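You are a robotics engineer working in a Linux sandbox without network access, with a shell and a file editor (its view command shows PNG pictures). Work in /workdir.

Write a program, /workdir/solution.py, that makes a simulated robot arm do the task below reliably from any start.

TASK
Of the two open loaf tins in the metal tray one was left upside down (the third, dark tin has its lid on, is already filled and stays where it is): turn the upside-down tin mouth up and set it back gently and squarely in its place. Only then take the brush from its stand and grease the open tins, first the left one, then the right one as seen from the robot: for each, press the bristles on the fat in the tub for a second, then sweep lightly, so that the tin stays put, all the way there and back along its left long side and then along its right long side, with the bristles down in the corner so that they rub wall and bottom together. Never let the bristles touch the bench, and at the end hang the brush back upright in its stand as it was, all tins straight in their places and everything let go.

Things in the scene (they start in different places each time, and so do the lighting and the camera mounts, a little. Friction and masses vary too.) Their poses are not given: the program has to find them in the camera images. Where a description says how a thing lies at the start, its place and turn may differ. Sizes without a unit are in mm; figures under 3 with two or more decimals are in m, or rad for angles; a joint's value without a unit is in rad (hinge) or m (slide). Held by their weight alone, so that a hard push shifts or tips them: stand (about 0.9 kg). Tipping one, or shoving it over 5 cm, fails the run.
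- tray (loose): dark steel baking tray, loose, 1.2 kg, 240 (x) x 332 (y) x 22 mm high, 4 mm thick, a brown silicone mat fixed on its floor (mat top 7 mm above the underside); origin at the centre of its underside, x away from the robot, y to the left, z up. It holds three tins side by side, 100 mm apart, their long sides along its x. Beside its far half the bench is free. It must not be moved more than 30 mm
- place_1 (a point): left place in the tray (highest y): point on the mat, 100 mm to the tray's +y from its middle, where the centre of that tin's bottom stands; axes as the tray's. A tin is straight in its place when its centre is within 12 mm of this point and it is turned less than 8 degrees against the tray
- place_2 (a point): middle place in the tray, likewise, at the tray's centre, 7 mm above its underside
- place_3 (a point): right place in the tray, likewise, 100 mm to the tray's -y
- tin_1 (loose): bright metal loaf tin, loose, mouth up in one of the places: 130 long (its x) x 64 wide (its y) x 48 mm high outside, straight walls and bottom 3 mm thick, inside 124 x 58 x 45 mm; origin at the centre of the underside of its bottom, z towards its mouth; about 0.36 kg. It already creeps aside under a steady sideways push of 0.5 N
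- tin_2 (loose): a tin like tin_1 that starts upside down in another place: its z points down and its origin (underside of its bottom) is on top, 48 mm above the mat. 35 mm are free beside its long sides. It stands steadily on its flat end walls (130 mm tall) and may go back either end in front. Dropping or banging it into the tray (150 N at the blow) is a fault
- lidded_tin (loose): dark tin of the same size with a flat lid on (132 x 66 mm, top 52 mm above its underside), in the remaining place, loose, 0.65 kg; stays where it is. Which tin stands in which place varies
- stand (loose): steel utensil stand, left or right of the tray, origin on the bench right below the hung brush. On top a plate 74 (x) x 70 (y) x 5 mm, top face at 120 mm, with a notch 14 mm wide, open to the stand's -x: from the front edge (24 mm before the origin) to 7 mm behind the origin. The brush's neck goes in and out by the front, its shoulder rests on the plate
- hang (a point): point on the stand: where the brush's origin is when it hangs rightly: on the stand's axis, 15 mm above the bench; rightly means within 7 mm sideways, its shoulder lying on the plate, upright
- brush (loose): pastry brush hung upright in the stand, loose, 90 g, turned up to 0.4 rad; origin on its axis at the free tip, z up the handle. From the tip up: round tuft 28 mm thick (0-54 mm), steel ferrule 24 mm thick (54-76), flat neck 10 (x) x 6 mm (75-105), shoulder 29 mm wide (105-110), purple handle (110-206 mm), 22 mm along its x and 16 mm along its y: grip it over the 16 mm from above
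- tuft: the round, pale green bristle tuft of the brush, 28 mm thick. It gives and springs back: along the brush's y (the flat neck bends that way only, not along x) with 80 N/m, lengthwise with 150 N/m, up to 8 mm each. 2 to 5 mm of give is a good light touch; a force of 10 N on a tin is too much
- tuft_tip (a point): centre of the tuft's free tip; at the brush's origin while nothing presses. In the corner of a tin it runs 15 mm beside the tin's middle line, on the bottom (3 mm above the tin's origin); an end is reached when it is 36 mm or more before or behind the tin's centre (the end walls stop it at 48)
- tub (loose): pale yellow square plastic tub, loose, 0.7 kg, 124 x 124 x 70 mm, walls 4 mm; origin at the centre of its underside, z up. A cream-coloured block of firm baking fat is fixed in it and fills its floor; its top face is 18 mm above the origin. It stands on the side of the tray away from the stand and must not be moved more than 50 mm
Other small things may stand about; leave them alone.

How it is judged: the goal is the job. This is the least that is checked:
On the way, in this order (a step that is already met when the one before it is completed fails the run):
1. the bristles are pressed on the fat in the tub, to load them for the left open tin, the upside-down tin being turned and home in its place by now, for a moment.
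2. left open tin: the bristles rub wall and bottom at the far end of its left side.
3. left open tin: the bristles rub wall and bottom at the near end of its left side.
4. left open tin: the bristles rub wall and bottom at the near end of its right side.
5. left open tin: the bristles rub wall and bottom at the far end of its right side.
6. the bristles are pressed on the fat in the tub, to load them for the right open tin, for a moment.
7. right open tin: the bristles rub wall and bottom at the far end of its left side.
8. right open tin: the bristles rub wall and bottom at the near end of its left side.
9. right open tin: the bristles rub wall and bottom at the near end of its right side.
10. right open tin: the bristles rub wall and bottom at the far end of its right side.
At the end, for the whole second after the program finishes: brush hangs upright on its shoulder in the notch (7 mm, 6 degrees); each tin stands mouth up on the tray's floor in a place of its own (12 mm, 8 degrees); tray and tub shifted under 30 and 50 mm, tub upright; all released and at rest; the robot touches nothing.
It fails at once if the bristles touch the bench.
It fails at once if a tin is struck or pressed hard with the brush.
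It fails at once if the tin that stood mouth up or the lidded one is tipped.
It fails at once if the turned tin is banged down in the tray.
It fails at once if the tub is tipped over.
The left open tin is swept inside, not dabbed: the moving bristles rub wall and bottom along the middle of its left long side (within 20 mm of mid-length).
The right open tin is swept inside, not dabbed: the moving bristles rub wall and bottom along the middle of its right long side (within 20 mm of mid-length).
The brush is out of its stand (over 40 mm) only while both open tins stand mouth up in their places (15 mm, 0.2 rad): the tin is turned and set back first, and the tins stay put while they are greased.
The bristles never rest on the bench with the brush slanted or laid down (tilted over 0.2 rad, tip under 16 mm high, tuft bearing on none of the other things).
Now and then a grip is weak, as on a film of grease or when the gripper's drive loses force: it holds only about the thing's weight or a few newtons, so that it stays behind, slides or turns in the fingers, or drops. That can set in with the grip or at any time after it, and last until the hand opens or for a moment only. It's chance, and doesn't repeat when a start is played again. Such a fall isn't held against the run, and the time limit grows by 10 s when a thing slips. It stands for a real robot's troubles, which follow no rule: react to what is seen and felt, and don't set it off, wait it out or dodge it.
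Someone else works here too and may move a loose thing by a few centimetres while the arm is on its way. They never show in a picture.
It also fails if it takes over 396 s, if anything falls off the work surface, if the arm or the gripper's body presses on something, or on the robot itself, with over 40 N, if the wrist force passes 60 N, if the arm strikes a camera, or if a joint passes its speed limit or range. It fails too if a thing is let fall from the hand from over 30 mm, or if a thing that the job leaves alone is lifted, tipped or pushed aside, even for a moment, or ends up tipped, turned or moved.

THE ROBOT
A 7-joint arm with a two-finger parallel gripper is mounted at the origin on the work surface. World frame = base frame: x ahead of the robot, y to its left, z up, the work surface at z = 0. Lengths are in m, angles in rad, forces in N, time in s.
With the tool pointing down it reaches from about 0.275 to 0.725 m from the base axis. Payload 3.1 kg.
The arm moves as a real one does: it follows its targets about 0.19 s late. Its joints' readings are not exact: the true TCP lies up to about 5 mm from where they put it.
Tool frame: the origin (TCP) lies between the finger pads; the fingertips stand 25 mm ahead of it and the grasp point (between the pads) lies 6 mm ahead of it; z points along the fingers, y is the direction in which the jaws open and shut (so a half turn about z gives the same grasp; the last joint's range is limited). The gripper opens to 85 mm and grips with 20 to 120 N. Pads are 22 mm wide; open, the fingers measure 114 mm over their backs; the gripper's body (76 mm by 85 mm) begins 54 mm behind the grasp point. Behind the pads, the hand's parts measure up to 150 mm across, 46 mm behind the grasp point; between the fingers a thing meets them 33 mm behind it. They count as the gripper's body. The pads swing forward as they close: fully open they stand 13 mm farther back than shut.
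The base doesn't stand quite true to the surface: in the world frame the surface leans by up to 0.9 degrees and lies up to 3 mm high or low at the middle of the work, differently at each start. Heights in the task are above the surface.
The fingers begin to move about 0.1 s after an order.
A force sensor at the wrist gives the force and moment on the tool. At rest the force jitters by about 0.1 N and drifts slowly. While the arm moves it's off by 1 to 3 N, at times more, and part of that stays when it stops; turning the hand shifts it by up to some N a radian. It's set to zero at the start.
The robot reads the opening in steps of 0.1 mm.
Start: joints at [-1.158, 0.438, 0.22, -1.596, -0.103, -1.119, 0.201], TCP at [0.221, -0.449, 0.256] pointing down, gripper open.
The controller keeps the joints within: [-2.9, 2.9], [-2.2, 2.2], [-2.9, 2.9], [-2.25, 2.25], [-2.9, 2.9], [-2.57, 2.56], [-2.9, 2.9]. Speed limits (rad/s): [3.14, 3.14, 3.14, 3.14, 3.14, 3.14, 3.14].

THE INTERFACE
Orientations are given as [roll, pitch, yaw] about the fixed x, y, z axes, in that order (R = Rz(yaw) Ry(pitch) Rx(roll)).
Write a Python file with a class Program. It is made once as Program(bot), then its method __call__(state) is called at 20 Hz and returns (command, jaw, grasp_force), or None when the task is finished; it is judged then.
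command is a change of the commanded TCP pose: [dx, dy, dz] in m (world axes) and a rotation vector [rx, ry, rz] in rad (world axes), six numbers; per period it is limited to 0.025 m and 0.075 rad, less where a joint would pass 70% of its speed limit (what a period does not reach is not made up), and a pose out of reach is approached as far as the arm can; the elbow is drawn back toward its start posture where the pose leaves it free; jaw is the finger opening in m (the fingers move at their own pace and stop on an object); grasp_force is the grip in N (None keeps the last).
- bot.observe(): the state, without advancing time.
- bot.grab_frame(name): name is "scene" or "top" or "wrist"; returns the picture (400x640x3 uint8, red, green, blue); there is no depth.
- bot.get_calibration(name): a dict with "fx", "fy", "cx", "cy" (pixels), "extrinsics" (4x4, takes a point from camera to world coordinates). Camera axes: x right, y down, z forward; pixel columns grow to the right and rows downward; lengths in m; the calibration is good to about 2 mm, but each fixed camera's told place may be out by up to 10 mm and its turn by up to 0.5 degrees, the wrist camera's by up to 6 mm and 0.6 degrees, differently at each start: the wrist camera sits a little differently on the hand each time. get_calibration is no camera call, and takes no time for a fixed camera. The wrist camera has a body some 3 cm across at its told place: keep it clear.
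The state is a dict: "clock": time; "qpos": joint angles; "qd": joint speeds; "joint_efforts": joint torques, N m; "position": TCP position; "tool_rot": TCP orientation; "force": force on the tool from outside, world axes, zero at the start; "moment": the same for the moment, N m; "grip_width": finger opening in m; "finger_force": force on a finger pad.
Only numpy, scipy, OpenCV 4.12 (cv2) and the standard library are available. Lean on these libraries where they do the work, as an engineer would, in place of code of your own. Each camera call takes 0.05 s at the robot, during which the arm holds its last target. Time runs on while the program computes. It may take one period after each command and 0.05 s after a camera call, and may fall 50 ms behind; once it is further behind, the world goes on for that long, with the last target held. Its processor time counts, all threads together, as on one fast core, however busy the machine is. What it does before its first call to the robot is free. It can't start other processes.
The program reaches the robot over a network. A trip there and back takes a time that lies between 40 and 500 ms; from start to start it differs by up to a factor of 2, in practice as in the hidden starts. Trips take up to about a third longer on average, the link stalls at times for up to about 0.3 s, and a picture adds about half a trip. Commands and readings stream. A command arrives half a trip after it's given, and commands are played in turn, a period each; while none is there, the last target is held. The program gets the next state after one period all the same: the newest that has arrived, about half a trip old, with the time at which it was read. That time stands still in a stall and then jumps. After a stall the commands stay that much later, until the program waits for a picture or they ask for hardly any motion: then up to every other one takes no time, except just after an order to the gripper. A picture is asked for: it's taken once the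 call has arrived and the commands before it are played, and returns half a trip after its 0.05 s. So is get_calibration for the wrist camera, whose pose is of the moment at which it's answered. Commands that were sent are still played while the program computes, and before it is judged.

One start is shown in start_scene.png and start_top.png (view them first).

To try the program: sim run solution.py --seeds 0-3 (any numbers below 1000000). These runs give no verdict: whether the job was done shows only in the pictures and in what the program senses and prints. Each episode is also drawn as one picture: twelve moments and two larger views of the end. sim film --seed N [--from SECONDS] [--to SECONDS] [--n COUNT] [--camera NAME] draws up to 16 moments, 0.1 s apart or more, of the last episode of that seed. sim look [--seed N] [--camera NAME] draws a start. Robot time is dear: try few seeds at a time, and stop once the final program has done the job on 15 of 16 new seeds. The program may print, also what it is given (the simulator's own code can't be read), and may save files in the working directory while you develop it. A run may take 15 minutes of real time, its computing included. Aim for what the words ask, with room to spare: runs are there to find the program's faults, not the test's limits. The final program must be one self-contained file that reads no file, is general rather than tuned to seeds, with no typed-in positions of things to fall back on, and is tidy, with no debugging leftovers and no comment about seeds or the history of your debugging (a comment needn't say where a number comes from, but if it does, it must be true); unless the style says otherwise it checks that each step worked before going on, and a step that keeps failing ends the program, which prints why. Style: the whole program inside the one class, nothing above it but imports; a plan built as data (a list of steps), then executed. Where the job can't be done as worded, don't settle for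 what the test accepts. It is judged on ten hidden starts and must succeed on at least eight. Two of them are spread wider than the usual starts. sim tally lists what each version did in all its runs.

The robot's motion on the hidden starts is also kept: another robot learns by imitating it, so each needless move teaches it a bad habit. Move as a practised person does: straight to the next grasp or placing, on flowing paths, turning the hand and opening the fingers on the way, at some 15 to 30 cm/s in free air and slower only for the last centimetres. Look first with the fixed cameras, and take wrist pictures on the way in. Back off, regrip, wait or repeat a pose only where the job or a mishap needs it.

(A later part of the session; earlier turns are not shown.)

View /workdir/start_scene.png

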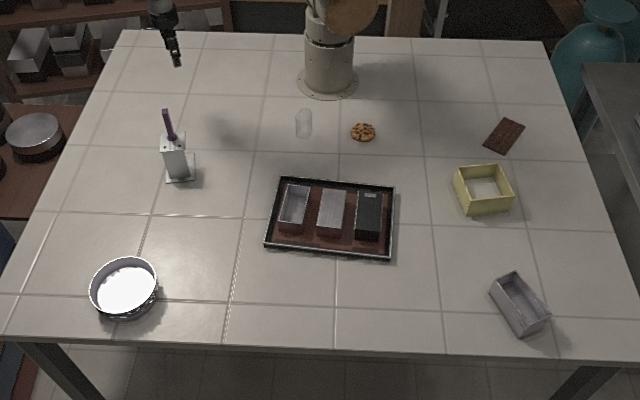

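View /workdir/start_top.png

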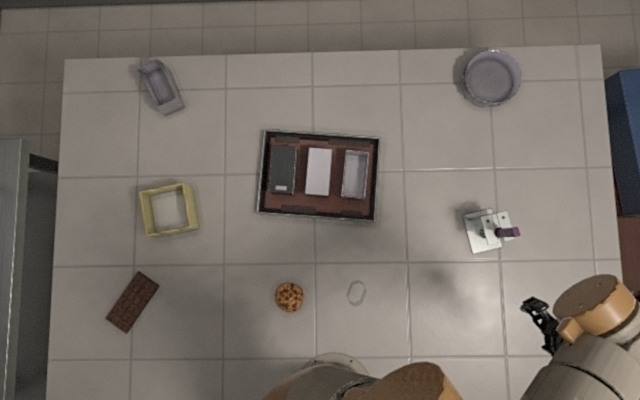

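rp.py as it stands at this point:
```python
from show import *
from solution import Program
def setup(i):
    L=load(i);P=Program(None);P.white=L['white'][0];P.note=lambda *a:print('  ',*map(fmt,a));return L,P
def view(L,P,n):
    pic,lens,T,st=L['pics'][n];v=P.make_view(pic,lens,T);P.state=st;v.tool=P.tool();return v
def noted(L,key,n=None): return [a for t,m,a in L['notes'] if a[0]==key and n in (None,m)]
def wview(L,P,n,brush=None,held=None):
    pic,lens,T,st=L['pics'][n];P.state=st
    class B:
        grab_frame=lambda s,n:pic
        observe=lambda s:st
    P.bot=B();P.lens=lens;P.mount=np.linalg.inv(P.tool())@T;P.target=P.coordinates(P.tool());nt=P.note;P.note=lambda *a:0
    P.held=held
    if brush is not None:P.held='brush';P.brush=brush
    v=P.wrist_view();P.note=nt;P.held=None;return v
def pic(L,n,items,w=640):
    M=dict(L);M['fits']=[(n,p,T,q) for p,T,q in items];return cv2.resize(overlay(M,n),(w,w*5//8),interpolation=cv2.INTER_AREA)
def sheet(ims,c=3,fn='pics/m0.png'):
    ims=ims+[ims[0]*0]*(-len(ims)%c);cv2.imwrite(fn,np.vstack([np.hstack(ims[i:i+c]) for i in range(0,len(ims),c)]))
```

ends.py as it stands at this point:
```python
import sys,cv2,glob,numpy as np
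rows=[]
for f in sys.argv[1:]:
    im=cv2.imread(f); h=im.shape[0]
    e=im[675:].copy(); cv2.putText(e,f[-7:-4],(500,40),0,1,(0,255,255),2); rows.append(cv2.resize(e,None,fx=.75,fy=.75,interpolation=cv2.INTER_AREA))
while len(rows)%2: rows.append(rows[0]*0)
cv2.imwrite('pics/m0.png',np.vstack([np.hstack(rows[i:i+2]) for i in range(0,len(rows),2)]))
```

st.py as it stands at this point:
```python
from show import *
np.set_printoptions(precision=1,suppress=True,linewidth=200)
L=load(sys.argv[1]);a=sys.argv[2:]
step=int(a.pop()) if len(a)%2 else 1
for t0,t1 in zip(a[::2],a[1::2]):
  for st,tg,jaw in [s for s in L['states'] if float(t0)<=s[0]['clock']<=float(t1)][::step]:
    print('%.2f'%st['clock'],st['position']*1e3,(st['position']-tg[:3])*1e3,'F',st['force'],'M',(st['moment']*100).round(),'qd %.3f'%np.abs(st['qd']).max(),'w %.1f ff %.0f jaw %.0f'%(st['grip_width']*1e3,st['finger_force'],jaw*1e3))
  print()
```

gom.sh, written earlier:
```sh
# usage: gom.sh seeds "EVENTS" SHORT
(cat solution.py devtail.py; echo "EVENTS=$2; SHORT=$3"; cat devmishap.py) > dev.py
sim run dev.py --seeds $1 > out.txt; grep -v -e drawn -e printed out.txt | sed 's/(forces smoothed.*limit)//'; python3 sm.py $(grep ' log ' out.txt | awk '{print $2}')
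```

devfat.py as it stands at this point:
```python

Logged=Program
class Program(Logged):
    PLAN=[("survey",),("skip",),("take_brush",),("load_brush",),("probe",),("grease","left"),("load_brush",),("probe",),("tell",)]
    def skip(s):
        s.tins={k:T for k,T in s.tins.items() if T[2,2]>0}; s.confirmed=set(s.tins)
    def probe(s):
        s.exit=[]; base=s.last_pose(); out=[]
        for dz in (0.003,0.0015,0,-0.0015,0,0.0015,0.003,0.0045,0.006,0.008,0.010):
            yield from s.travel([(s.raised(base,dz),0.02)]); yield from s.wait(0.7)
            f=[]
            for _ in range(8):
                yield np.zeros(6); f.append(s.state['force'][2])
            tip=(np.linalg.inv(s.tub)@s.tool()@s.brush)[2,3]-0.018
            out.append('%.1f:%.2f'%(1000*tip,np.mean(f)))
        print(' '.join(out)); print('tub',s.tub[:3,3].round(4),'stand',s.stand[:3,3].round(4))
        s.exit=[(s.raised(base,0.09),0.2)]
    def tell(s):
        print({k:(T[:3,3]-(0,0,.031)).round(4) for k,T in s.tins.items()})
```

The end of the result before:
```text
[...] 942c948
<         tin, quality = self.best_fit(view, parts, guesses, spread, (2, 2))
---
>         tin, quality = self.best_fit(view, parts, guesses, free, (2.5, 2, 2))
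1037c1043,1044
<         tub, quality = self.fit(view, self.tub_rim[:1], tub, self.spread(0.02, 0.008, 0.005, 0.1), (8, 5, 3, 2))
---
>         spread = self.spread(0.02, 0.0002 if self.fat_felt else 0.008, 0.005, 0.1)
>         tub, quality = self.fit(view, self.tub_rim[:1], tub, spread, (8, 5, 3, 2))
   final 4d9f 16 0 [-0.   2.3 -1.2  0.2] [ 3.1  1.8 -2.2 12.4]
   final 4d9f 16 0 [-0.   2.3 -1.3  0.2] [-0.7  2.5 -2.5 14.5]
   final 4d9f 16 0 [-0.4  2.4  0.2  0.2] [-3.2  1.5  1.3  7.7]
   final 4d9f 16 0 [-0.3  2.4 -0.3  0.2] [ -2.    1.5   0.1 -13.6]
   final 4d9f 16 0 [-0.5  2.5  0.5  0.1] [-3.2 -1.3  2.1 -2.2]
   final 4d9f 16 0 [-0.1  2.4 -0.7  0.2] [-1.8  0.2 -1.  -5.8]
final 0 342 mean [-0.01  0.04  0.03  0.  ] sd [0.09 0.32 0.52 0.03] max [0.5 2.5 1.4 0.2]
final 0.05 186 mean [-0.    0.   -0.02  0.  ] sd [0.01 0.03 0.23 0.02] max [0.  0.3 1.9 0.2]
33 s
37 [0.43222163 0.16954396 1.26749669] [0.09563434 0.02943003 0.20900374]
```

```bash
cd /workdir && python3 - <<'E'
from rp import *
import v11
S={s['n']:s for s in pickle.load(open('data/grease.bin','rb')) if s['id']=='4d9f'}
for R in (v11.Program(None),Program(None)):
    s=S[16];R.white=s['white'];v=R.make_view(s['pic'],s['lens'],s['T']);v.hidden=s['hidden'];R.tins={0:S[15]['pose']};R.see_level_tin(v,0,0);print(fmt(R.tins[0]))
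E
sh gom.sh 30,31 "[(1,0.003,(1.2,1.8),0.8),(2,0.003,(1.2,2.0),0.8)]" 1; sh gom.sh 32,33 "[(1,0.0006,(6,9),0.15),(1,0.0006,(19,24),0.15)]" 2
```

```text
[689.4 -11.0 10.5|-0.0 -0.0 0.7]
[683.8 -7.9 31.5|-0.0 -0.0 0.7]
seed 30: ran (47.12 s, 3.27 s of it while the program computed)
  peaks : {'wrist_N': 10.25, 'joint_speed': 0.5}
    event (1, 0.003, (1.2, 1.8), 0.8) at 1.40
    log c063
     10.1 s  setback in turn_tin: the grip gives way
     45.1 s  tin 1 is 3.0 mm and 0.2 degrees off its place
     45.1 s  tin 2 is 3.9 mm and 0.5 degrees off its place
     45.1 s  done
seed 31: ran (59.44 s, 8.72 s of it while the program computed)
  peaks : {'wrist_N': 21.82, 'joint_speed': 0.49}
    event (2, 0.003, (1.2, 2.0), 0.8) at 1.83
    log a1dd
     22.9 s  setback in turn_tin: the grip gives way
     26.4 s  setback in catch_tin: the grip gives way
     29.0 s  setback in turn_tin: there is no clear way to bring the tin home
     35.8 s  setback in turn_tin: there is no clear way to bring the tin home
     57.3 s  tin 2 is 3.8 mm and 1.0 degrees off its place
     57.3 s  tin 3 is 4.1 mm and 1.2 degrees off its place
     57.3 s  done
2 run
seed 32: ran (54.78 s, 2.74 s of it while the program computed)
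  peaks : {'wrist_N': 5.64, 'joint_speed': 0.23}
    event (1, 0.0006, (6, 9), 0.15) at 7.10
    log e043
      9.4 s  setback in load_brush: the grip gives way
     28.4 s  the bristles press on the fat with 0.9 N
     33.9 s  left tin: the tuft gives 1.7 mm at the wall and 3.5 mm at the bottom, with 0.9 N
     40.5 s  left tin: the tuft gives 3.0 mm at the wall and 3.1 mm at the bottom, with 0.7 N
     53.1 s  the brush hangs 1.9 mm off its place
     53.1 s  done
seed 33: ran (80.15 s, 2.99 s of it while the program computed)
  peaks : {'wrist_N': 6.78, 'joint_speed': 0.23}
    event (1, 0.0006, (19, 24), 0.15) at 23.89
    log 811c
     17.5 s  the bristles press on the fat with 1.0 N
     22.4 s  left tin: the tuft gives 4.1 mm at the wall and 3.5 mm at the bottom, with 1.0 N
     29.0 s  left tin: the tuft gives 2.6 mm at the wall and 2.7 mm at the bottom, with 0.9 N
     32.7 s  setback in grease: the grip gives way
     53.9 s  the bristles press on the fat with 0.7 N
     58.8 s  left tin: the tuft gives 4.4 mm at the wall and 3.3 mm at the bottom, with 0.5 N
     65.4 s  left tin: the tuft gives 2.7 mm at the wall and 2.5 mm at the bottom, with 0.4 N
     78.5 s  the brush hangs 1.3 mm off its place
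     78.5 s  done
2 run
```

```bash
cd /workdir && md5sum solution.py; awk 'length>120' solution.py | wc -l; for s in 200-203 204-207; do sim run solution.py --seeds $s | tee -a final.txt | sed 's/(forces smoothed.*limit)//' | grep -v -e drawn -e printed; done; python3 ends.py $(for n in 200 201 202 203 204 205 206 207; do ls -t pics/film_*_$n.png | head -1; done)
```

View /workdir/pics/m0.png

```text
fb0d2b9af491a6faa73f46a72d005c98  solution.py
0
seed 200: ran (98.42 s, 3.73 s of it while the program computed)
  peaks : {'wrist_N': 14.99, 'joint_speed': 0.55}
     11.2 s  setback in turn_tin: the tin has turned in the fingers
     34.0 s  tin 1 is 3.1 mm and 0.0 degrees off its place
     34.0 s  tin 2 is 6.0 mm and 0.2 degrees off its place
     47.2 s  the bristles press on the fat with 1.1 N
     53.0 s  left tin: the tuft gives 2.3 mm at the wall and 4.1 mm at the bottom, with 0.5 N
     59.7 s  left tin: the tuft gives 1.9 mm at the wall and 3.4 mm at the bottom, with 0.6 N
     71.1 s  the bristles press on the fat with 0.7 N
     77.1 s  right tin: the tuft gives 3.2 mm at the wall and 4.0 mm at the bottom, with 0.3 N
     83.8 s  right tin: the tuft gives 2.5 mm at the wall and 2.0 mm at the bottom, with -0.0 N
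     96.2 s  the brush hangs 2.4 mm off its place
     96.2 s  tin 1 is 3.1 mm and 0.3 degrees off its place
     96.2 s  tin 2 is 6.6 mm and 0.1 degrees off its place
     96.2 s  done
seed 201: ran (94.8 s, 3.38 s of it while the program computed)
  peaks : {'wrist_N': 24.86, 'joint_speed': 0.49}
     30.1 s  tin 1 is 1.2 mm and 0.6 degrees off its place
     30.1 s  tin 3 is 3.0 mm and 0.5 degrees off its place
     43.7 s  the bristles press on the fat with 1.0 N
     48.8 s  left tin: the tuft gives 1.7 mm at the wall and 3.1 mm at the bottom, with 0.7 N
     55.7 s  left tin: the tuft gives 2.2 mm at the wall and 3.5 mm at the bottom, with 0.5 N
     66.4 s  the bristles press on the fat with 0.8 N
     72.4 s  right tin: the tuft gives 3.5 mm at the wall and 4.1 mm at the bottom, with 0.6 N
     79.3 s  right tin: the tuft gives 3.1 mm at the wall and 3.2 mm at the bottom, with 0.8 N
     92.5 s  the brush hangs 1.9 mm off its place
     92.5 s  tin 1 is 1.5 mm and 0.6 degrees off its place
     92.5 s  tin 3 is 2.7 mm and 0.6 degrees off its place
     92.5 s  done
seed 202: ran (121.17 s, 5.04 s of it while the program computed)
  peaks : {'wrist_N': 15.37, 'joint_speed': 0.56}
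     33.5 s  tin 1 is 2.8 mm and 0.1 degrees off its place
     33.5 s  tin 2 is 3.6 mm and 0.2 degrees off its place
     37.5 s  setback in take_brush: the grip gives way
     40.3 s  tin 1 is 2.9 mm and 0.1 degrees off its place
     40.3 s  tin 2 is 3.6 mm and 0.2 degrees off its place
     45.9 s  setback in load_brush: the grip gives way
     48.8 s  tin 1 is 2.9 mm and 0.1 degrees off its place
     48.8 s  tin 2 is 3.6 mm and 0.2 degrees off its place
     52.6 s  setback in take_brush: the grip gives way
     55.4 s  tin 1 is 2.9 mm and 0.1 degrees off its place
     55.4 s  tin 2 is 3.6 mm and 0.3 degrees off its place
     69.1 s  the bristles press on the fat with 1.2 N
     75.0 s  left tin: the tuft gives 1.8 mm at the wall and 3.3 mm at the bottom, with 0.4 N
     81.8 s  left tin: the tuft gives 1.8 mm at the wall and 3.1 mm at the bottom, with 0.3 N
     93.3 s  the bristles press on the fat with 1.1 N
     98.6 s  right tin: the tuft gives 1.9 mm at the wall and 2.9 mm at the bottom, with 0.5 N
    105.3 s  right tin: the tuft gives 2.4 mm at the wall and 2.9 mm at the bottom, with 0.5 N
    118.9 s  the brush hangs 1.8 mm off its place
    118.9 s  tin 1 is 2.9 mm and 0.1 degrees off its place
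    118.9 s  tin 2 is 3.6 mm and 0.3 degrees off its place
    118.9 s  done
seed 203: ran (98.87 s, 3.46 s of it while the program computed)
  peaks : {'wrist_N': 19.83, 'joint_speed': 0.49}
     32.9 s  tin 1 is 4.4 mm and 0.0 degrees off its place
     32.9 s  tin 3 is 2.7 mm and 0.2 degrees off its place
     45.8 s  the bristles press on the fat with 1.6 N
     52.3 s  left tin: the tuft gives 2.5 mm at the wall and 4.0 mm at the bottom, with 1.0 N
     59.2 s  left tin: the tuft gives 2.6 mm at the wall and 3.0 mm at the bottom, with 0.8 N
     71.0 s  the bristles press on the fat with 0.9 N
     76.7 s  right tin: the tuft gives 2.4 mm at the wall and 3.8 mm at the bottom, with 0.5 N
     83.5 s  right tin: the tuft gives 1.7 mm at the wall and 2.7 mm at the bottom, with 0.4 N
     96.6 s  the brush hangs 1.9 mm off its place
     96.6 s  tin 1 is 4.3 mm and 0.1 degrees off its place
     96.6 s  tin 3 is 2.9 mm and 0.4 degrees off its place
     96.6 s  done
4 run
seed 204: ran (104.41 s, 5.28 s of it while the program computed)
  peaks : {'wrist_N': 8.33, 'joint_speed': 0.55}
     28.6 s  setback in turn_tin: the tin has turned in the fingers
     38.1 s  tin 1 is 6.8 mm and 0.7 degrees off its place
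     38.1 s  tin 3 is 4.5 mm and 0.3 degrees off its place
     52.0 s  the bristles press on the fat with 1.0 N
     57.7 s  left tin: the tuft gives 1.4 mm at the wall and 3.1 mm at the bottom, with 0.7 N
     64.6 s  left tin: the tuft gives 3.0 mm at the wall and 3.8 mm at the bottom, with 0.5 N
     75.7 s  the bristles press on the fat with 1.0 N
     82.1 s  right tin: the tuft gives 1.8 mm at the wall and 3.8 mm at the bottom, with 0.8 N
     89.0 s  right tin: the tuft gives 2.4 mm at the wall and 3.4 mm at the bottom, with 0.6 N
    101.9 s  the brush hangs 1.5 mm off its place
    101.9 s  tin 1 is 6.9 mm and 0.8 degrees off its place
    101.9 s  tin 3 is 4.6 mm and 0.3 degrees off its place
    101.9 s  done
seed 205: ran (127.68 s, 11.13 s of it while the program computed)
  peaks : {'wrist_N': 17.52, 'joint_speed': 0.49}
      0.8 s  setback in turn_tin: there is no clear way to bring the tin home
     10.4 s  setback in turn_tin: there is no clear way to bring the tin home
     48.4 s  tin 1 is 3.2 mm and 2.1 degrees off its place
     48.4 s  tin 3 is 18.8 mm and 0.2 degrees off its place
     48.4 s  setback in take_brush: a tin does not seem to stand in its place
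     64.2 s  tin 1 is 3.1 mm and 2.1 degrees off its place
     64.2 s  tin 3 is 3.7 mm and 0.4 degrees off its place
     77.2 s  the bristles press on the fat with 0.7 N
     82.7 s  left tin: the tuft gives 2.5 mm at the wall and 3.2 mm at the bottom, with 0.3 N
     89.2 s  left tin: the tuft gives 2.4 mm at the wall and 3.7 mm at the bottom, with 0.5 N
    100.4 s  the bristles press on the fat with 0.6 N
    106.5 s  right tin: the tuft gives 3.0 mm at the wall and 4.0 mm at the bottom, with 0.3 N
    113.1 s  right tin: the tuft gives 2.4 mm at the wall and 3.9 mm at the bottom, with 0.4 N
    125.3 s  the brush hangs 1.4 mm off its place
    125.3 s  tin 1 is 3.2 mm and 2.3 degrees off its place
    125.3 s  tin 3 is 4.0 mm and 0.6 degrees off its place
    125.3 s  done
seed 206: ran (112.37 s, 4.63 s of it while the program computed)
  peaks : {'wrist_N': 11.49, 'joint_speed': 0.51}
     32.6 s  tin 1 is 2.3 mm and 0.7 degrees off its place
     32.6 s  tin 2 is 0.6 mm and 0.8 degrees off its place
     36.7 s  setback in take_brush: the grip gives way
     39.5 s  tin 1 is 2.2 mm and 0.7 degrees off its place
     39.5 s  tin 2 is 0.6 mm and 0.8 degrees off its place
     43.7 s  setback in take_brush: the grip gives way
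     46.4 s  tin 1 is 2.3 mm and 0.8 degrees off its place
     46.4 s  tin 2 is 0.6 mm and 0.8 degrees off its place
     59.6 s  the bristles press on the fat with 0.6 N
     65.6 s  left tin: the tuft gives 1.9 mm at the wall and 3.9 mm at the bottom, with 0.4 N
     72.6 s  left tin: the tuft gives 2.3 mm at the wall and 3.2 mm at the bottom, with 0.2 N
     84.0 s  the bristles press on the fat with 0.2 N
     89.8 s  right tin: the tuft gives 2.5 mm at the wall and 3.9 mm at the bottom, with 0.3 N
     96.8 s  right tin: the tuft gives 2.3 mm at the wall and 2.6 mm at the bottom, with 0.1 N
    110.0 s  the brush hangs 1.3 mm off its place
    110.0 s  tin 1 is 3.2 mm and 1.0 degrees off its place
    110.0 s  tin 2 is 0.8 mm and 0.2 degrees off its place
    110.0 s  done
seed 207: ran (97.78 s, 3.92 s of it while the program computed)
  peaks : {'wrist_N': 28.15, 'joint_speed': 0.49}
     30.3 s  tin 1 is 4.0 mm and 0.6 degrees off its place
     30.3 s  tin 3 is 2.4 mm and 0.2 degrees off its place
     43.8 s  the bristles press on the fat with 0.0 N
     45.4 s  the bristles press on the fat with 0.3 N
     50.6 s  left tin: the tuft gives 3.5 mm at the wall and 4.0 mm at the bottom, with 0.5 N
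     57.5 s  left tin: the tuft gives 2.8 mm at the wall and 3.2 mm at the bottom, with 0.7 N
     68.2 s  the bristles press on the fat with 0.1 N
     69.8 s  the bristles press on the fat with 0.3 N
     75.6 s  right tin: the tuft gives 4.3 mm at the wall and 4.8 mm at the bottom, with 0.1 N
     82.6 s  right tin: the tuft gives 3.7 mm at the wall and 3.3 mm at the bottom, with -0.4 N
     95.3 s  the brush hangs 1.7 mm off its place
     95.3 s  tin 1 is 4.0 mm and 0.6 degrees off its place
     95.3 s  tin 3 is 2.4 mm and 0.1 degrees off its place
     95.3 s  done
4 run
```

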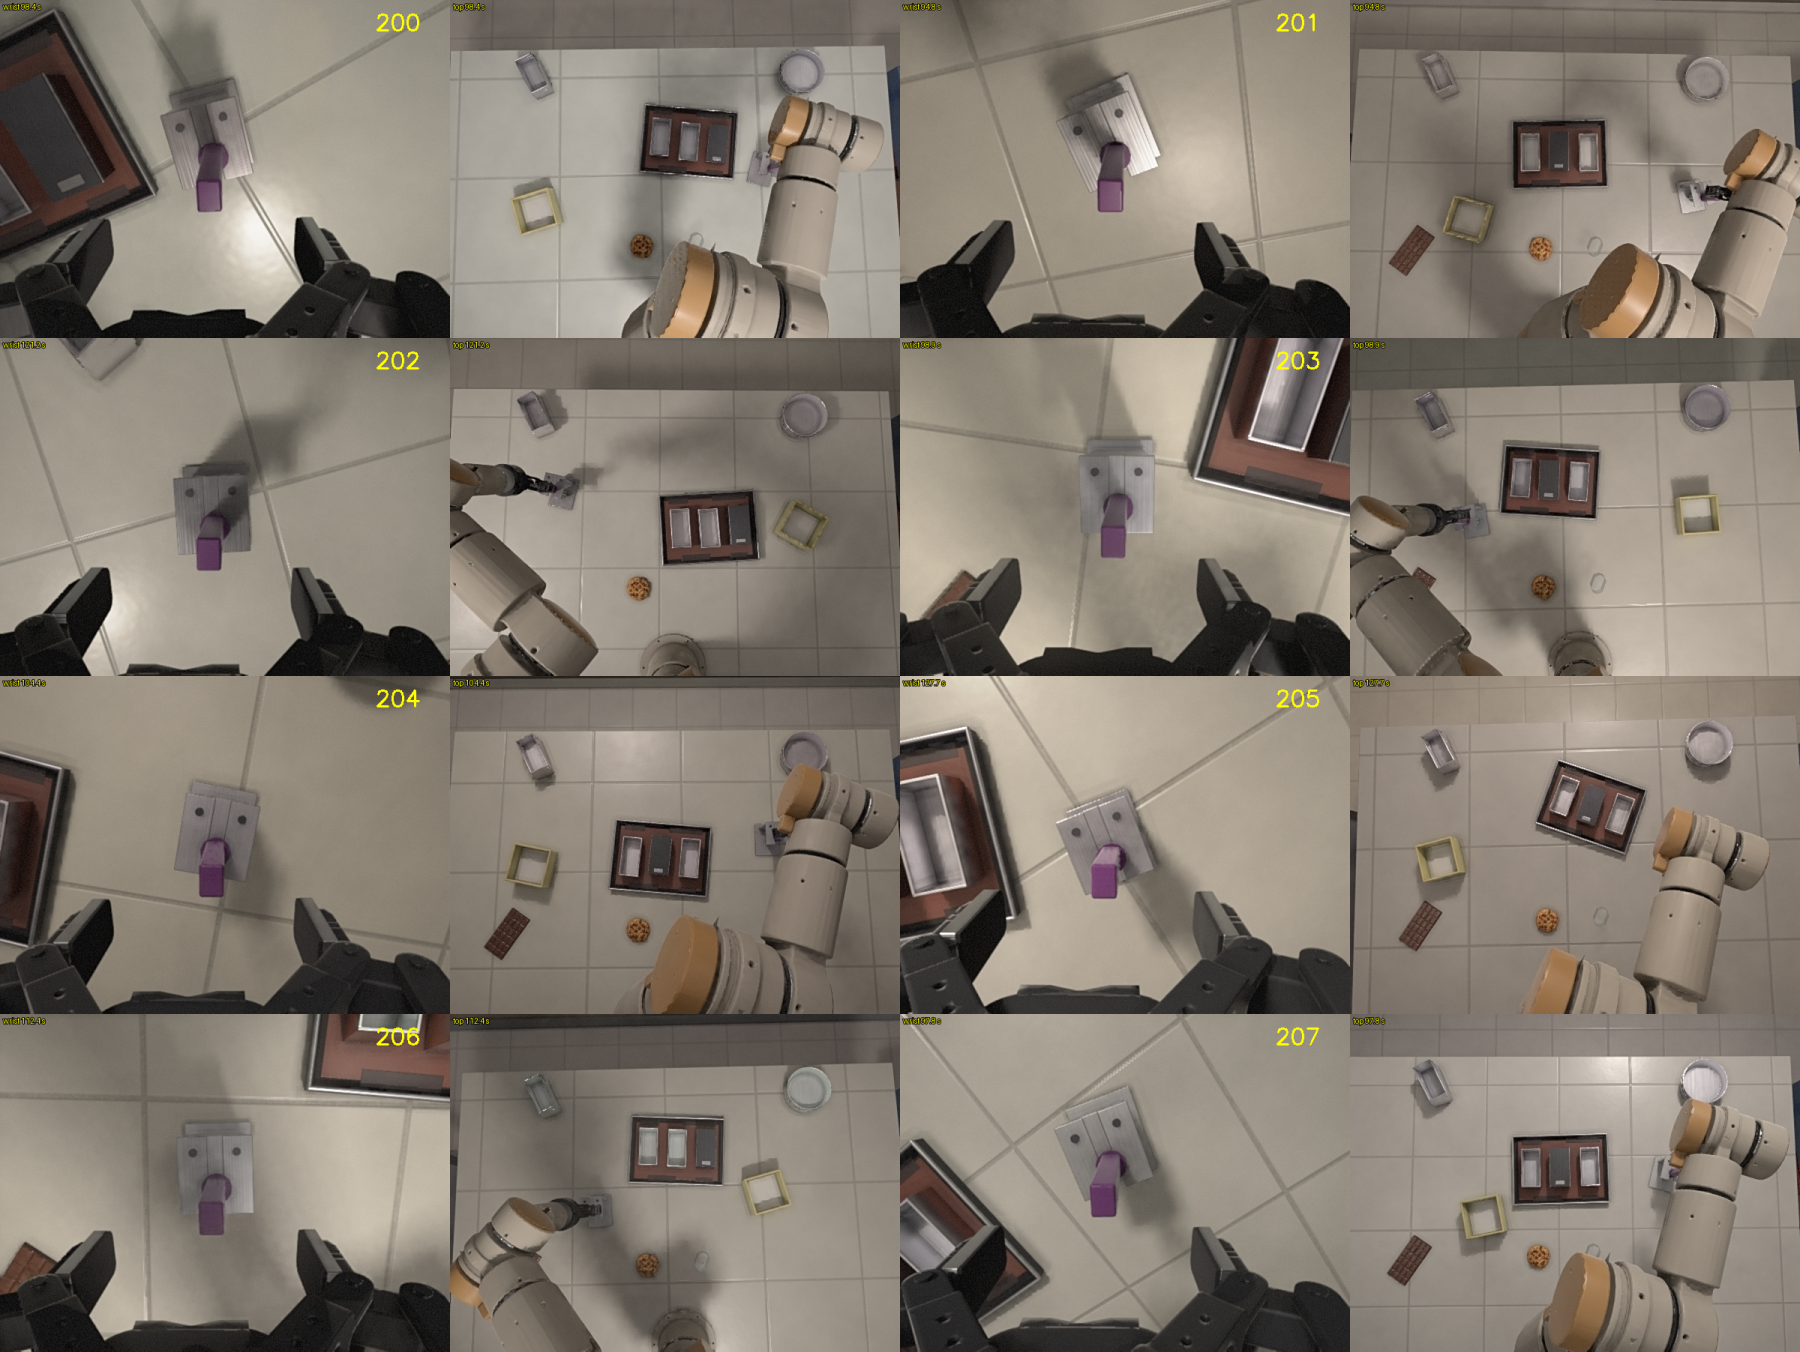

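```bash
cd /workdir && python3 st.py fa3b 8.3 10.2 | cut -c1-140; python3 st.py e043 7.6 9.7 | cut -c1-140; sim film --seed 205 --from 1 --to 64 --n 16 --camera top
```

```text
8.33 [439.8 388.  209. ] [ 0.   0.3 13.4] F [ 0.   0.4 -0.5] M [-2.  3. -3.] qd 0.190 w 55.0 ff 0 jaw 21
8.38 [439.7 387.8 205.1] [-0.   0.1  9.5] F [ 0.6  0.3 -0.4] M [-2.  2. -2.] qd 0.160 w 55.0 ff 0 jaw 21
8.43 [439.7 387.8 202. ] [-0.1  0.1  6.4] F [ 0.8  0.3 -0. ] M [-1.  3. -1.] qd 0.129 w 55.0 ff 0 jaw 21
8.48 [439.8 387.7 199.6] [0.  0.  4.1] F [0.8 0.2 0.1] M [-1.  2.  1.] qd 0.094 w 55.0 ff 0 jaw 21
8.53 [440.  387.7 198.1] [ 0.2 -0.   2.6] F [ 0.5  0.5 -0.6] M [-1.  1. -1.] qd 0.072 w 55.0 ff 0 jaw 19
8.58 [440.4 387.6 197.3] [ 0.6 -0.1  1.7] F [ 0.3  0.7 -0.4] M [ 0. -1. -3.] qd 0.065 w 55.0 ff 0 jaw 17
8.63 [440.6 387.3 196.8] [ 0.9 -0.3  1.2] F [0.6 0.9 0. ] M [-2.  3. -2.] qd 0.061 w 55.0 ff 0 jaw 16
8.68 [440.7 387.  196.3] [ 0.9 -0.7  0.7] F [0.8 0.6 0.4] M [-2. -0. -1.] qd 0.062 w 50.3 ff 0 jaw 0
8.73 [440.2 386.8 195.9] [ 0.5 -0.9  0.3] F [0.3 0.5 0. ] M [-1.  3. -1.] qd 0.056 w 43.1 ff 0 jaw 0
8.78 [439.5 386.7 195.4] [-0.2 -1.  -0.2] F [ 0.2  0.3 -0. ] M [-1.  4. -2.] qd 0.053 w 35.5 ff 0 jaw 0
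8.83 [439.  386.4 194.9] [-0.8 -1.3 -0.7] F [0.2 0.7 0.1] M [-2.  2. -3.] qd 0.054 w 28.0 ff 0 jaw 0
8.88 [438.7 386.3 194.7] [-1.  -1.4 -0.9] F [ 0.3  0.6 -0.2] M [-3.  3. -2.] qd 0.048 w 21.6 ff 0 jaw 0
8.93 [438.9 386.7 194.8] [-0.8 -1.  -0.8] F [0.6 0.8 0.1] M [-2.  5. -1.] qd 0.051 w 19.3 ff 0 jaw 0
8.98 [439.3 387.1 195.1] [-0.4 -0.6 -0.4] F [0.5 0.3 0.4] M [-0.  1. -1.] qd 0.050 w 17.5 ff 0 jaw 0
9.03 [439.5 387.3 195.3] [-0.2 -0.4 -0.3] F [ 0.4  0.7 -0.3] M [-2.  1. -1.] qd 0.044 w 15.9 ff 11 jaw 0
9.08 [439.7 387.5 195.5] [-0.1 -0.2 -0.1] F [ 0.9  1.4 -0.6] M [ 5. -3. -1.] qd 0.042 w 15.2 ff 64 jaw 0
9.13 [439.6 387.5 195.4] [-0.1 -0.3 -0.2] F [0.6 0.7 0.8] M [-11.   4.  -2.] qd 0.044 w 15.2 ff 64 jaw 0
9.73 [439.7 387.9 195.5] [-0.   0.1 -0. ] F [ 0.5  0.6 -1.1] M [ 0.  2. -2.] qd 0.004 w 15.6 ff 31 jaw 0
9.78 [439.7 387.9 195.6] [-0.   0.1 -0. ] F [ 0.2  0.7 -1. ] M [ 1.  2. -1.] qd 0.003 w 15.6 ff 31 jaw 0
9.83 [439.8 387.8 195.6] [ 0.   0.1 -0. ] F [ 0.5  0.8 -1.1] M [-1.  2. -1.] qd 0.002 w 15.6 ff 31 jaw 0

7.63 [ 472.4 -380.   209.7] [ 1.   1.6 -3.6] F [ 0.5 -0.4 -1. ] M [-2. 17.  1.] qd 0.088 w 15.2 ff 63 jaw 0
7.69 [ 472.2 -380.7  211.2] [ 0.8  0.9 -2.1] F [ 0.1 -0.4 -0.9] M [-2. 18. -0.] qd 0.057 w 15.2 ff 63 jaw 0
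7.74 [ 472. -381.  212.] [ 0.5  0.5 -1.3] F [ 0.1 -0.3 -1.1] M [ 0. 18.  0.] qd 0.040 w 15.2 ff 63 jaw 0
7.78 [ 472.  -381.1  212.4] [ 0.7  0.8 -1. ] F [ 0.5 -0.1 -0.8] M [-1. 18.  2.] qd 0.030 w 15.2 ff 63 jaw 0
8.24 [ 470.9 -382.6  213.4] [ 0.  -0.7  0.1] F [ 0.2 -0.1 -0.9] M [ 1. 16.  1.] qd 0.004 w 15.2 ff 63 jaw 0
8.30 [ 470.8 -382.6  213.4] [ 0.8 -0.7  0. ] F [ 0.1  0.  -1.1] M [-0. 16. -0.] qd 0.005 w 15.2 ff 63 jaw 0
8.35 [ 470.8 -382.7  213.4] [ 2.3 -0.7 -0.1] F [-0.1  0.1 -0.8] M [ 1. 17.  0.] qd 0.009 w 15.2 ff 63 jaw 0
8.40 [ 470.7 -382.8  213.4] [ 4.8 -0.7 -0.2] F [ 0.2  0.1 -0.8] M [-2. 17.  1.] qd 0.003 w 15.2 ff 63 jaw 0
8.45 [ 470.6 -382.9  213.5] [ 8.1 -0.6 -0.4] F [ 0.   0.1 -0.8] M [-1. 17.  0.] qd 0.007 w 15.2 ff 63 jaw 0
8.50 [ 470.6 -382.9  213.5] [12.1 -0.4 -0.7] F [ 0.1  0.3 -0.9] M [-0. 17. -1.] qd 0.009 w 15.2 ff 63 jaw 0
8.55 [ 470.5 -382.8  213.4] [16.7 -0.1 -1. ] F [ 0.  -0.3 -0.9] M [-1. 18.  1.] qd 0.019 w 15.2 ff 63 jaw 0
8.60 [ 470.6 -382.5  213.4] [21.7  0.4 -1.3] F [ 0.3  0.2 -0.9] M [ 2. 16.  1.] qd 0.037 w 15.2 ff 63 jaw 0
8.65 [ 470.4 -382.4  213.5] [26.5  0.8 -1.7] F [ 0.5  0.1 -1.4] M [ 3. 13.  1.] qd 0.064 w 15.2 ff 63 jaw 0
8.70 [ 470.1 -382.6  214.1] [31.   0.8 -1.8] F [ 0.4 -0.2 -1.1] M [-1. 16. -0.] qd 0.099 w 15.2 ff 63 jaw 0
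8.75 [ 469.  -382.4  215. ] [34.6  1.2 -2.6] F [ 0.6 -0.9  0.1] M [-8.  8. -2.] qd 0.138 w 15.2 ff 63 jaw 0
8.80 [ 466.8 -380.7  215.1] [36.5  3.1 -6. ] F [ 0.3 -0.4 -0.4] M [ 1. 15.  1.] qd 0.177 w 15.2 ff 63 jaw 0
8.85 [ 464.1 -379.1  214.8] [ 37.4   4.9 -11.8] F [ 0.4  0.3 -0.7] M [7. 9. 1.] qd 0.216 w 15.2 ff 63 jaw 0
8.90 [ 460.2 -379.1  214.7] [ 36.6   5.1 -19.6] F [ 0.8  0.1 -1. ] M [ 3.  9. -1.] qd 0.243 w 15.2 ff 63 jaw 0
8.94 [ 456.1 -379.8  214.9] [ 34.8   4.5 -29.5] F [ 0.3  0.5 -1. ] M [-1. 14.  1.] qd 0.260 w 15.2 ff 63 jaw 0
9.00 [ 449.9 -380.9  215.3] [ 30.6   3.5 -40.8] F [ 0.7 -0.1 -0.6] M [-2. 16.  2.] qd 0.275 w 15.2 ff 63 jaw 0
9.05 [ 444.5 -381.8  216. ] [ 26.9   2.6 -52.8] F [-0.4 -0.5 -0.6] M [-4. 16.  0.] qd 0.279 w 15.2 ff 63 jaw 0
9.10 [ 439.5 -382.3  217.2] [ 23.2   1.5 -64.3] F [-0.1  0.5 -1.3] M [ 2. 21.  0.] qd 0.268 w 15.2 ff 63 jaw 0
9.14 [ 435.9 -383.   219.1] [ 20.8  -0.6 -74.2] F [-0.2 -0.  -2.1] M [ 5. 25. -0.] qd 0.251 w 15.2 ff 63 jaw 0
9.20 [ 432.3 -384.2  223.7] [ 17.7  -5.1 -79.5] F [ 0.4 -0.2 -1.6] M [-6. 13. -1.] qd 0.217 w 15.2 ff 63 jaw 0
9.25 [ 428.1 -384.2  229.5] [ 13.4 -10.5 -81.3] F [ 1.4  0.2 -0.6] M [-6.  9. -1.] qd 0.341 w 15.2 ff 63 jaw 0
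9.30 [ 422.6 -383.4  236.2] [  7.3 -17.6 -79.8] F [-0.5  0.6 -1.8] M [ 4. 27. -0.] qd 0.417 w 15.4 ff 47 jaw 0
9.35 [ 418.5 -383.6  244.9] [  2.5 -23.8 -72.7] F [-0.6 -0.2 -2.5] M [ 1. 23.  1.] qd 0.481 w 15.9 ff 11 jaw 0
9.40 [ 416.2 -384.3  255.9] [ -0.3 -27.5 -62.6] F [-0.7 -0.7 -1.7] M [-4. 19.  1.] qd 0.528 w 15.9 ff 8 jaw 0
9.45 [ 415.  -384.4  267.9] [ -1.5 -27.6 -50.6] F [-0.5 -0.2 -1.8] M [-4. 15.  0.] qd 0.527 w 15.2 ff 69 jaw 0
9.50 [ 414.2 -383.8  279.6] [ -2.3 -27.  -38.9] F [ 0.2 -1.6 -1.8] M [-6. 16. -1.] qd 0.499 w 15.2 ff 69 jaw 0
9.55 [ 413.4 -382.   290.5] [ -3.  -25.2 -28. ] F [ 0.6 -2.1 -0.5] M [-8. 16. -2.] qd 0.414 w 15.2 ff 69 jaw 0
9.59 [ 413.  -379.4  298.3] [ -3.5 -22.6 -20.2] F [ 0.7 -0.7 -0.7] M [-0. 11. -1.] qd 0.325 w 15.2 ff 69 jaw 0
9.65 [ 411.5 -375.4  307. ] [ -5.  -18.7 -11.5] F [-1.6 -1.  -0.2] M [-6. 22. -2.] qd 0.255 w 15.2 ff 69 jaw 0
9.69 [ 411.7 -371.8  311.7] [ -4.8 -15.   -6.8] F [-1.9 -0.6 -0.1] M [-2. 31. -1.] qd 0.200 w 15.2 ff 69 jaw 0

picture: /workdir/pics/part_7_205.png
```

View /workdir/pics/part_7_205.png

```bash
cd /workdir && cat solution.py devtail.py devfat.py | sed 's/,("load_brush",),("probe",),("tell",)\]/,("tell",)]/' > dev.py; sim run dev.py --seeds 202,205,206,207 | sed 's/(forces smoothed.*limit)//' | grep -v -e drawn -e printed
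```

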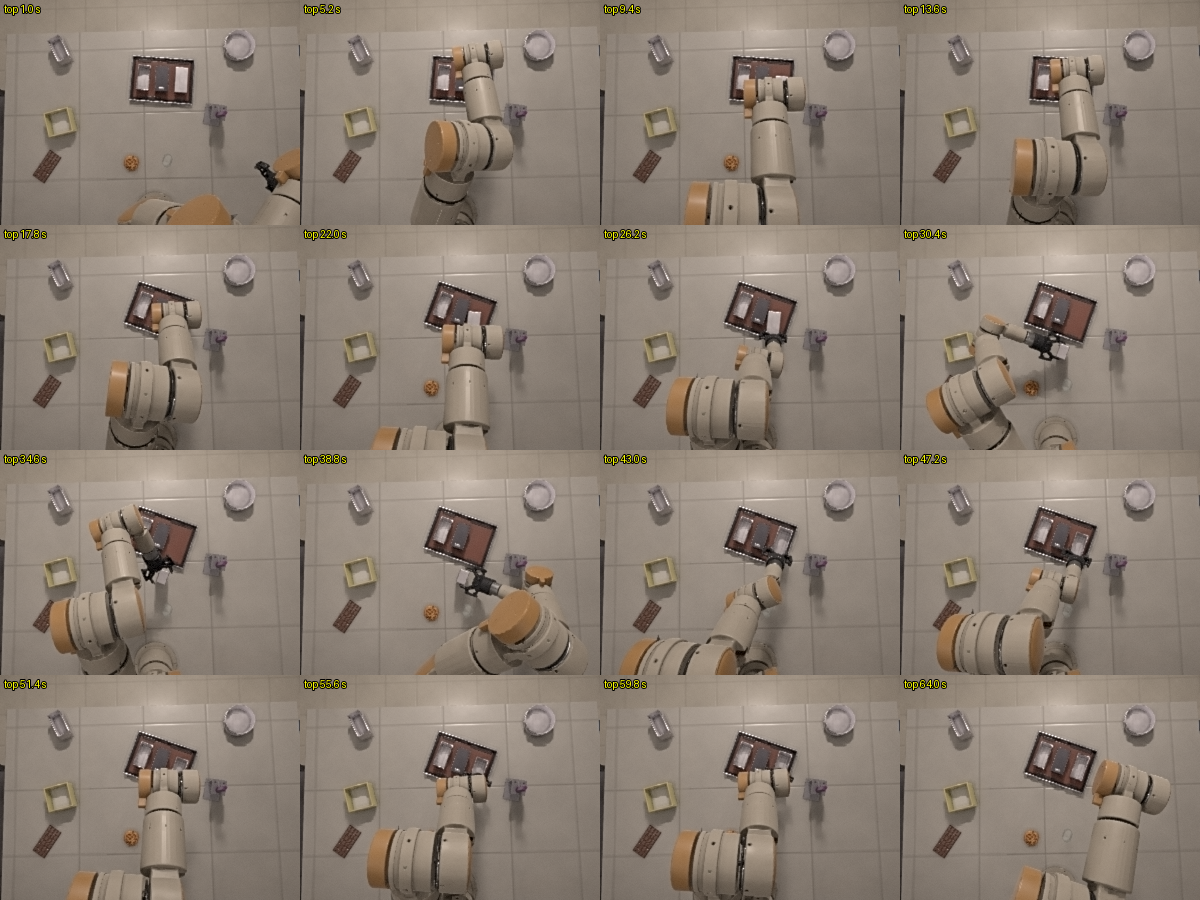

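```text
seed 202: ran (56.23 s, 1.52 s of it while the program computed)
  peaks : {'wrist_N': 2.44, 'joint_speed': 0.24}
    log ad53
     19.5 s  the bristles press on the fat with 1.1 N
    -0.8:-0.72 -2.2:-0.57 -3.4:-0.51 -5.3:-0.02 -4.4:-0.17 -2.3:-0.47 -0.8:-0.97 0.7:-0.97 2.3:-1.33 4.2:-1.21 6.2:-1.55
    tub [ 0.4679 -0.4362 -0.0062] stand [ 0.5833  0.3853 -0.0022]
     43.1 s  left tin: the tuft gives 1.8 mm at the wall and 2.7 mm at the bottom, with -0.1 N
     50.0 s  left tin: the tuft gives 2.1 mm at the wall and 2.6 mm at the bottom, with -0.2 N
    {1: array([ 0.4615, -0.1242, -0.0014])}
     54.7 s  done
seed 205: ran (52.94 s, 1.56 s of it while the program computed)
  peaks : {'wrist_N': 12.79, 'joint_speed': 0.42}
    log 37bc
     16.6 s  the bristles press on the fat with 0.6 N
    -1.3:-0.85 -2.8:-0.28 -4.2:-0.03 -5.8:0.07 -4.9:-0.20 -2.7:-0.48 -1.2:-0.43 0.2:-0.59 1.8:-0.53 3.7:-0.63 5.7:-0.75
    tub [0.4801 0.4745 0.0007] stand [ 0.4887 -0.3143 -0.0027]
     40.1 s  left tin: the tuft gives 0.5 mm at the wall and 3.5 mm at the bottom, with 0.6 N
     46.7 s  left tin: the tuft gives 1.0 mm at the wall and 3.7 mm at the bottom, with 0.4 N
    {0: array([0.7   , 0.0413, 0.0007])}
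     51.5 s  done
seed 206: ran (56.07 s, 1.42 s of it while the program computed)
  peaks : {'wrist_N': 2.19, 'joint_speed': 0.2}
    log 4ee4
     18.5 s  the bristles press on the fat with 0.9 N
    -1.4:-0.67 -3.2:-0.43 -4.0:-0.25 -5.9:0.18 -4.8:-0.03 -2.9:-0.41 -1.5:-0.49 0.1:-0.60 1.6:-0.77 3.6:-0.81 5.5:-0.67
    tub [ 0.4935 -0.297  -0.0006] stand [ 0.439   0.281  -0.0049]
     42.8 s  left tin: the tuft gives 2.3 mm at the wall and 4.2 mm at the bottom, with 0.4 N
     49.7 s  left tin: the tuft gives 2.1 mm at the wall and 3.4 mm at the bottom, with 0.4 N
    {0: array([ 0.6661,  0.1021, -0.0015])}
     54.5 s  done
seed 207: ran (61.74 s, 2.25 s of it while the program computed)
  peaks : {'wrist_N': 15.69, 'joint_speed': 0.34}
    log 373d
      8.4 s  setback in take_brush: the grip gives way
     25.1 s  the bristles press on the fat with 0.5 N
    -1.1:-1.06 -2.6:-0.70 -4.1:-0.65 -5.6:-0.23 -4.8:-0.34 -2.6:-0.62 -1.1:-1.26 0.4:-1.25 1.9:-0.95 3.8:-1.11 5.8:-1.18
    tub [0.4014 0.2965 0.0032] stand [ 5.328e-01 -3.216e-01 -3.000e-04]
     48.5 s  left tin: the tuft gives 3.4 mm at the wall and 4.2 mm at the bottom, with 0.2 N
     55.4 s  left tin: the tuft gives 2.9 mm at the wall and 3.3 mm at the bottom, with 0.3 N
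    {0: array([0.5635, 0.1365, 0.0014])}
     60.2 s  done
4 run
```

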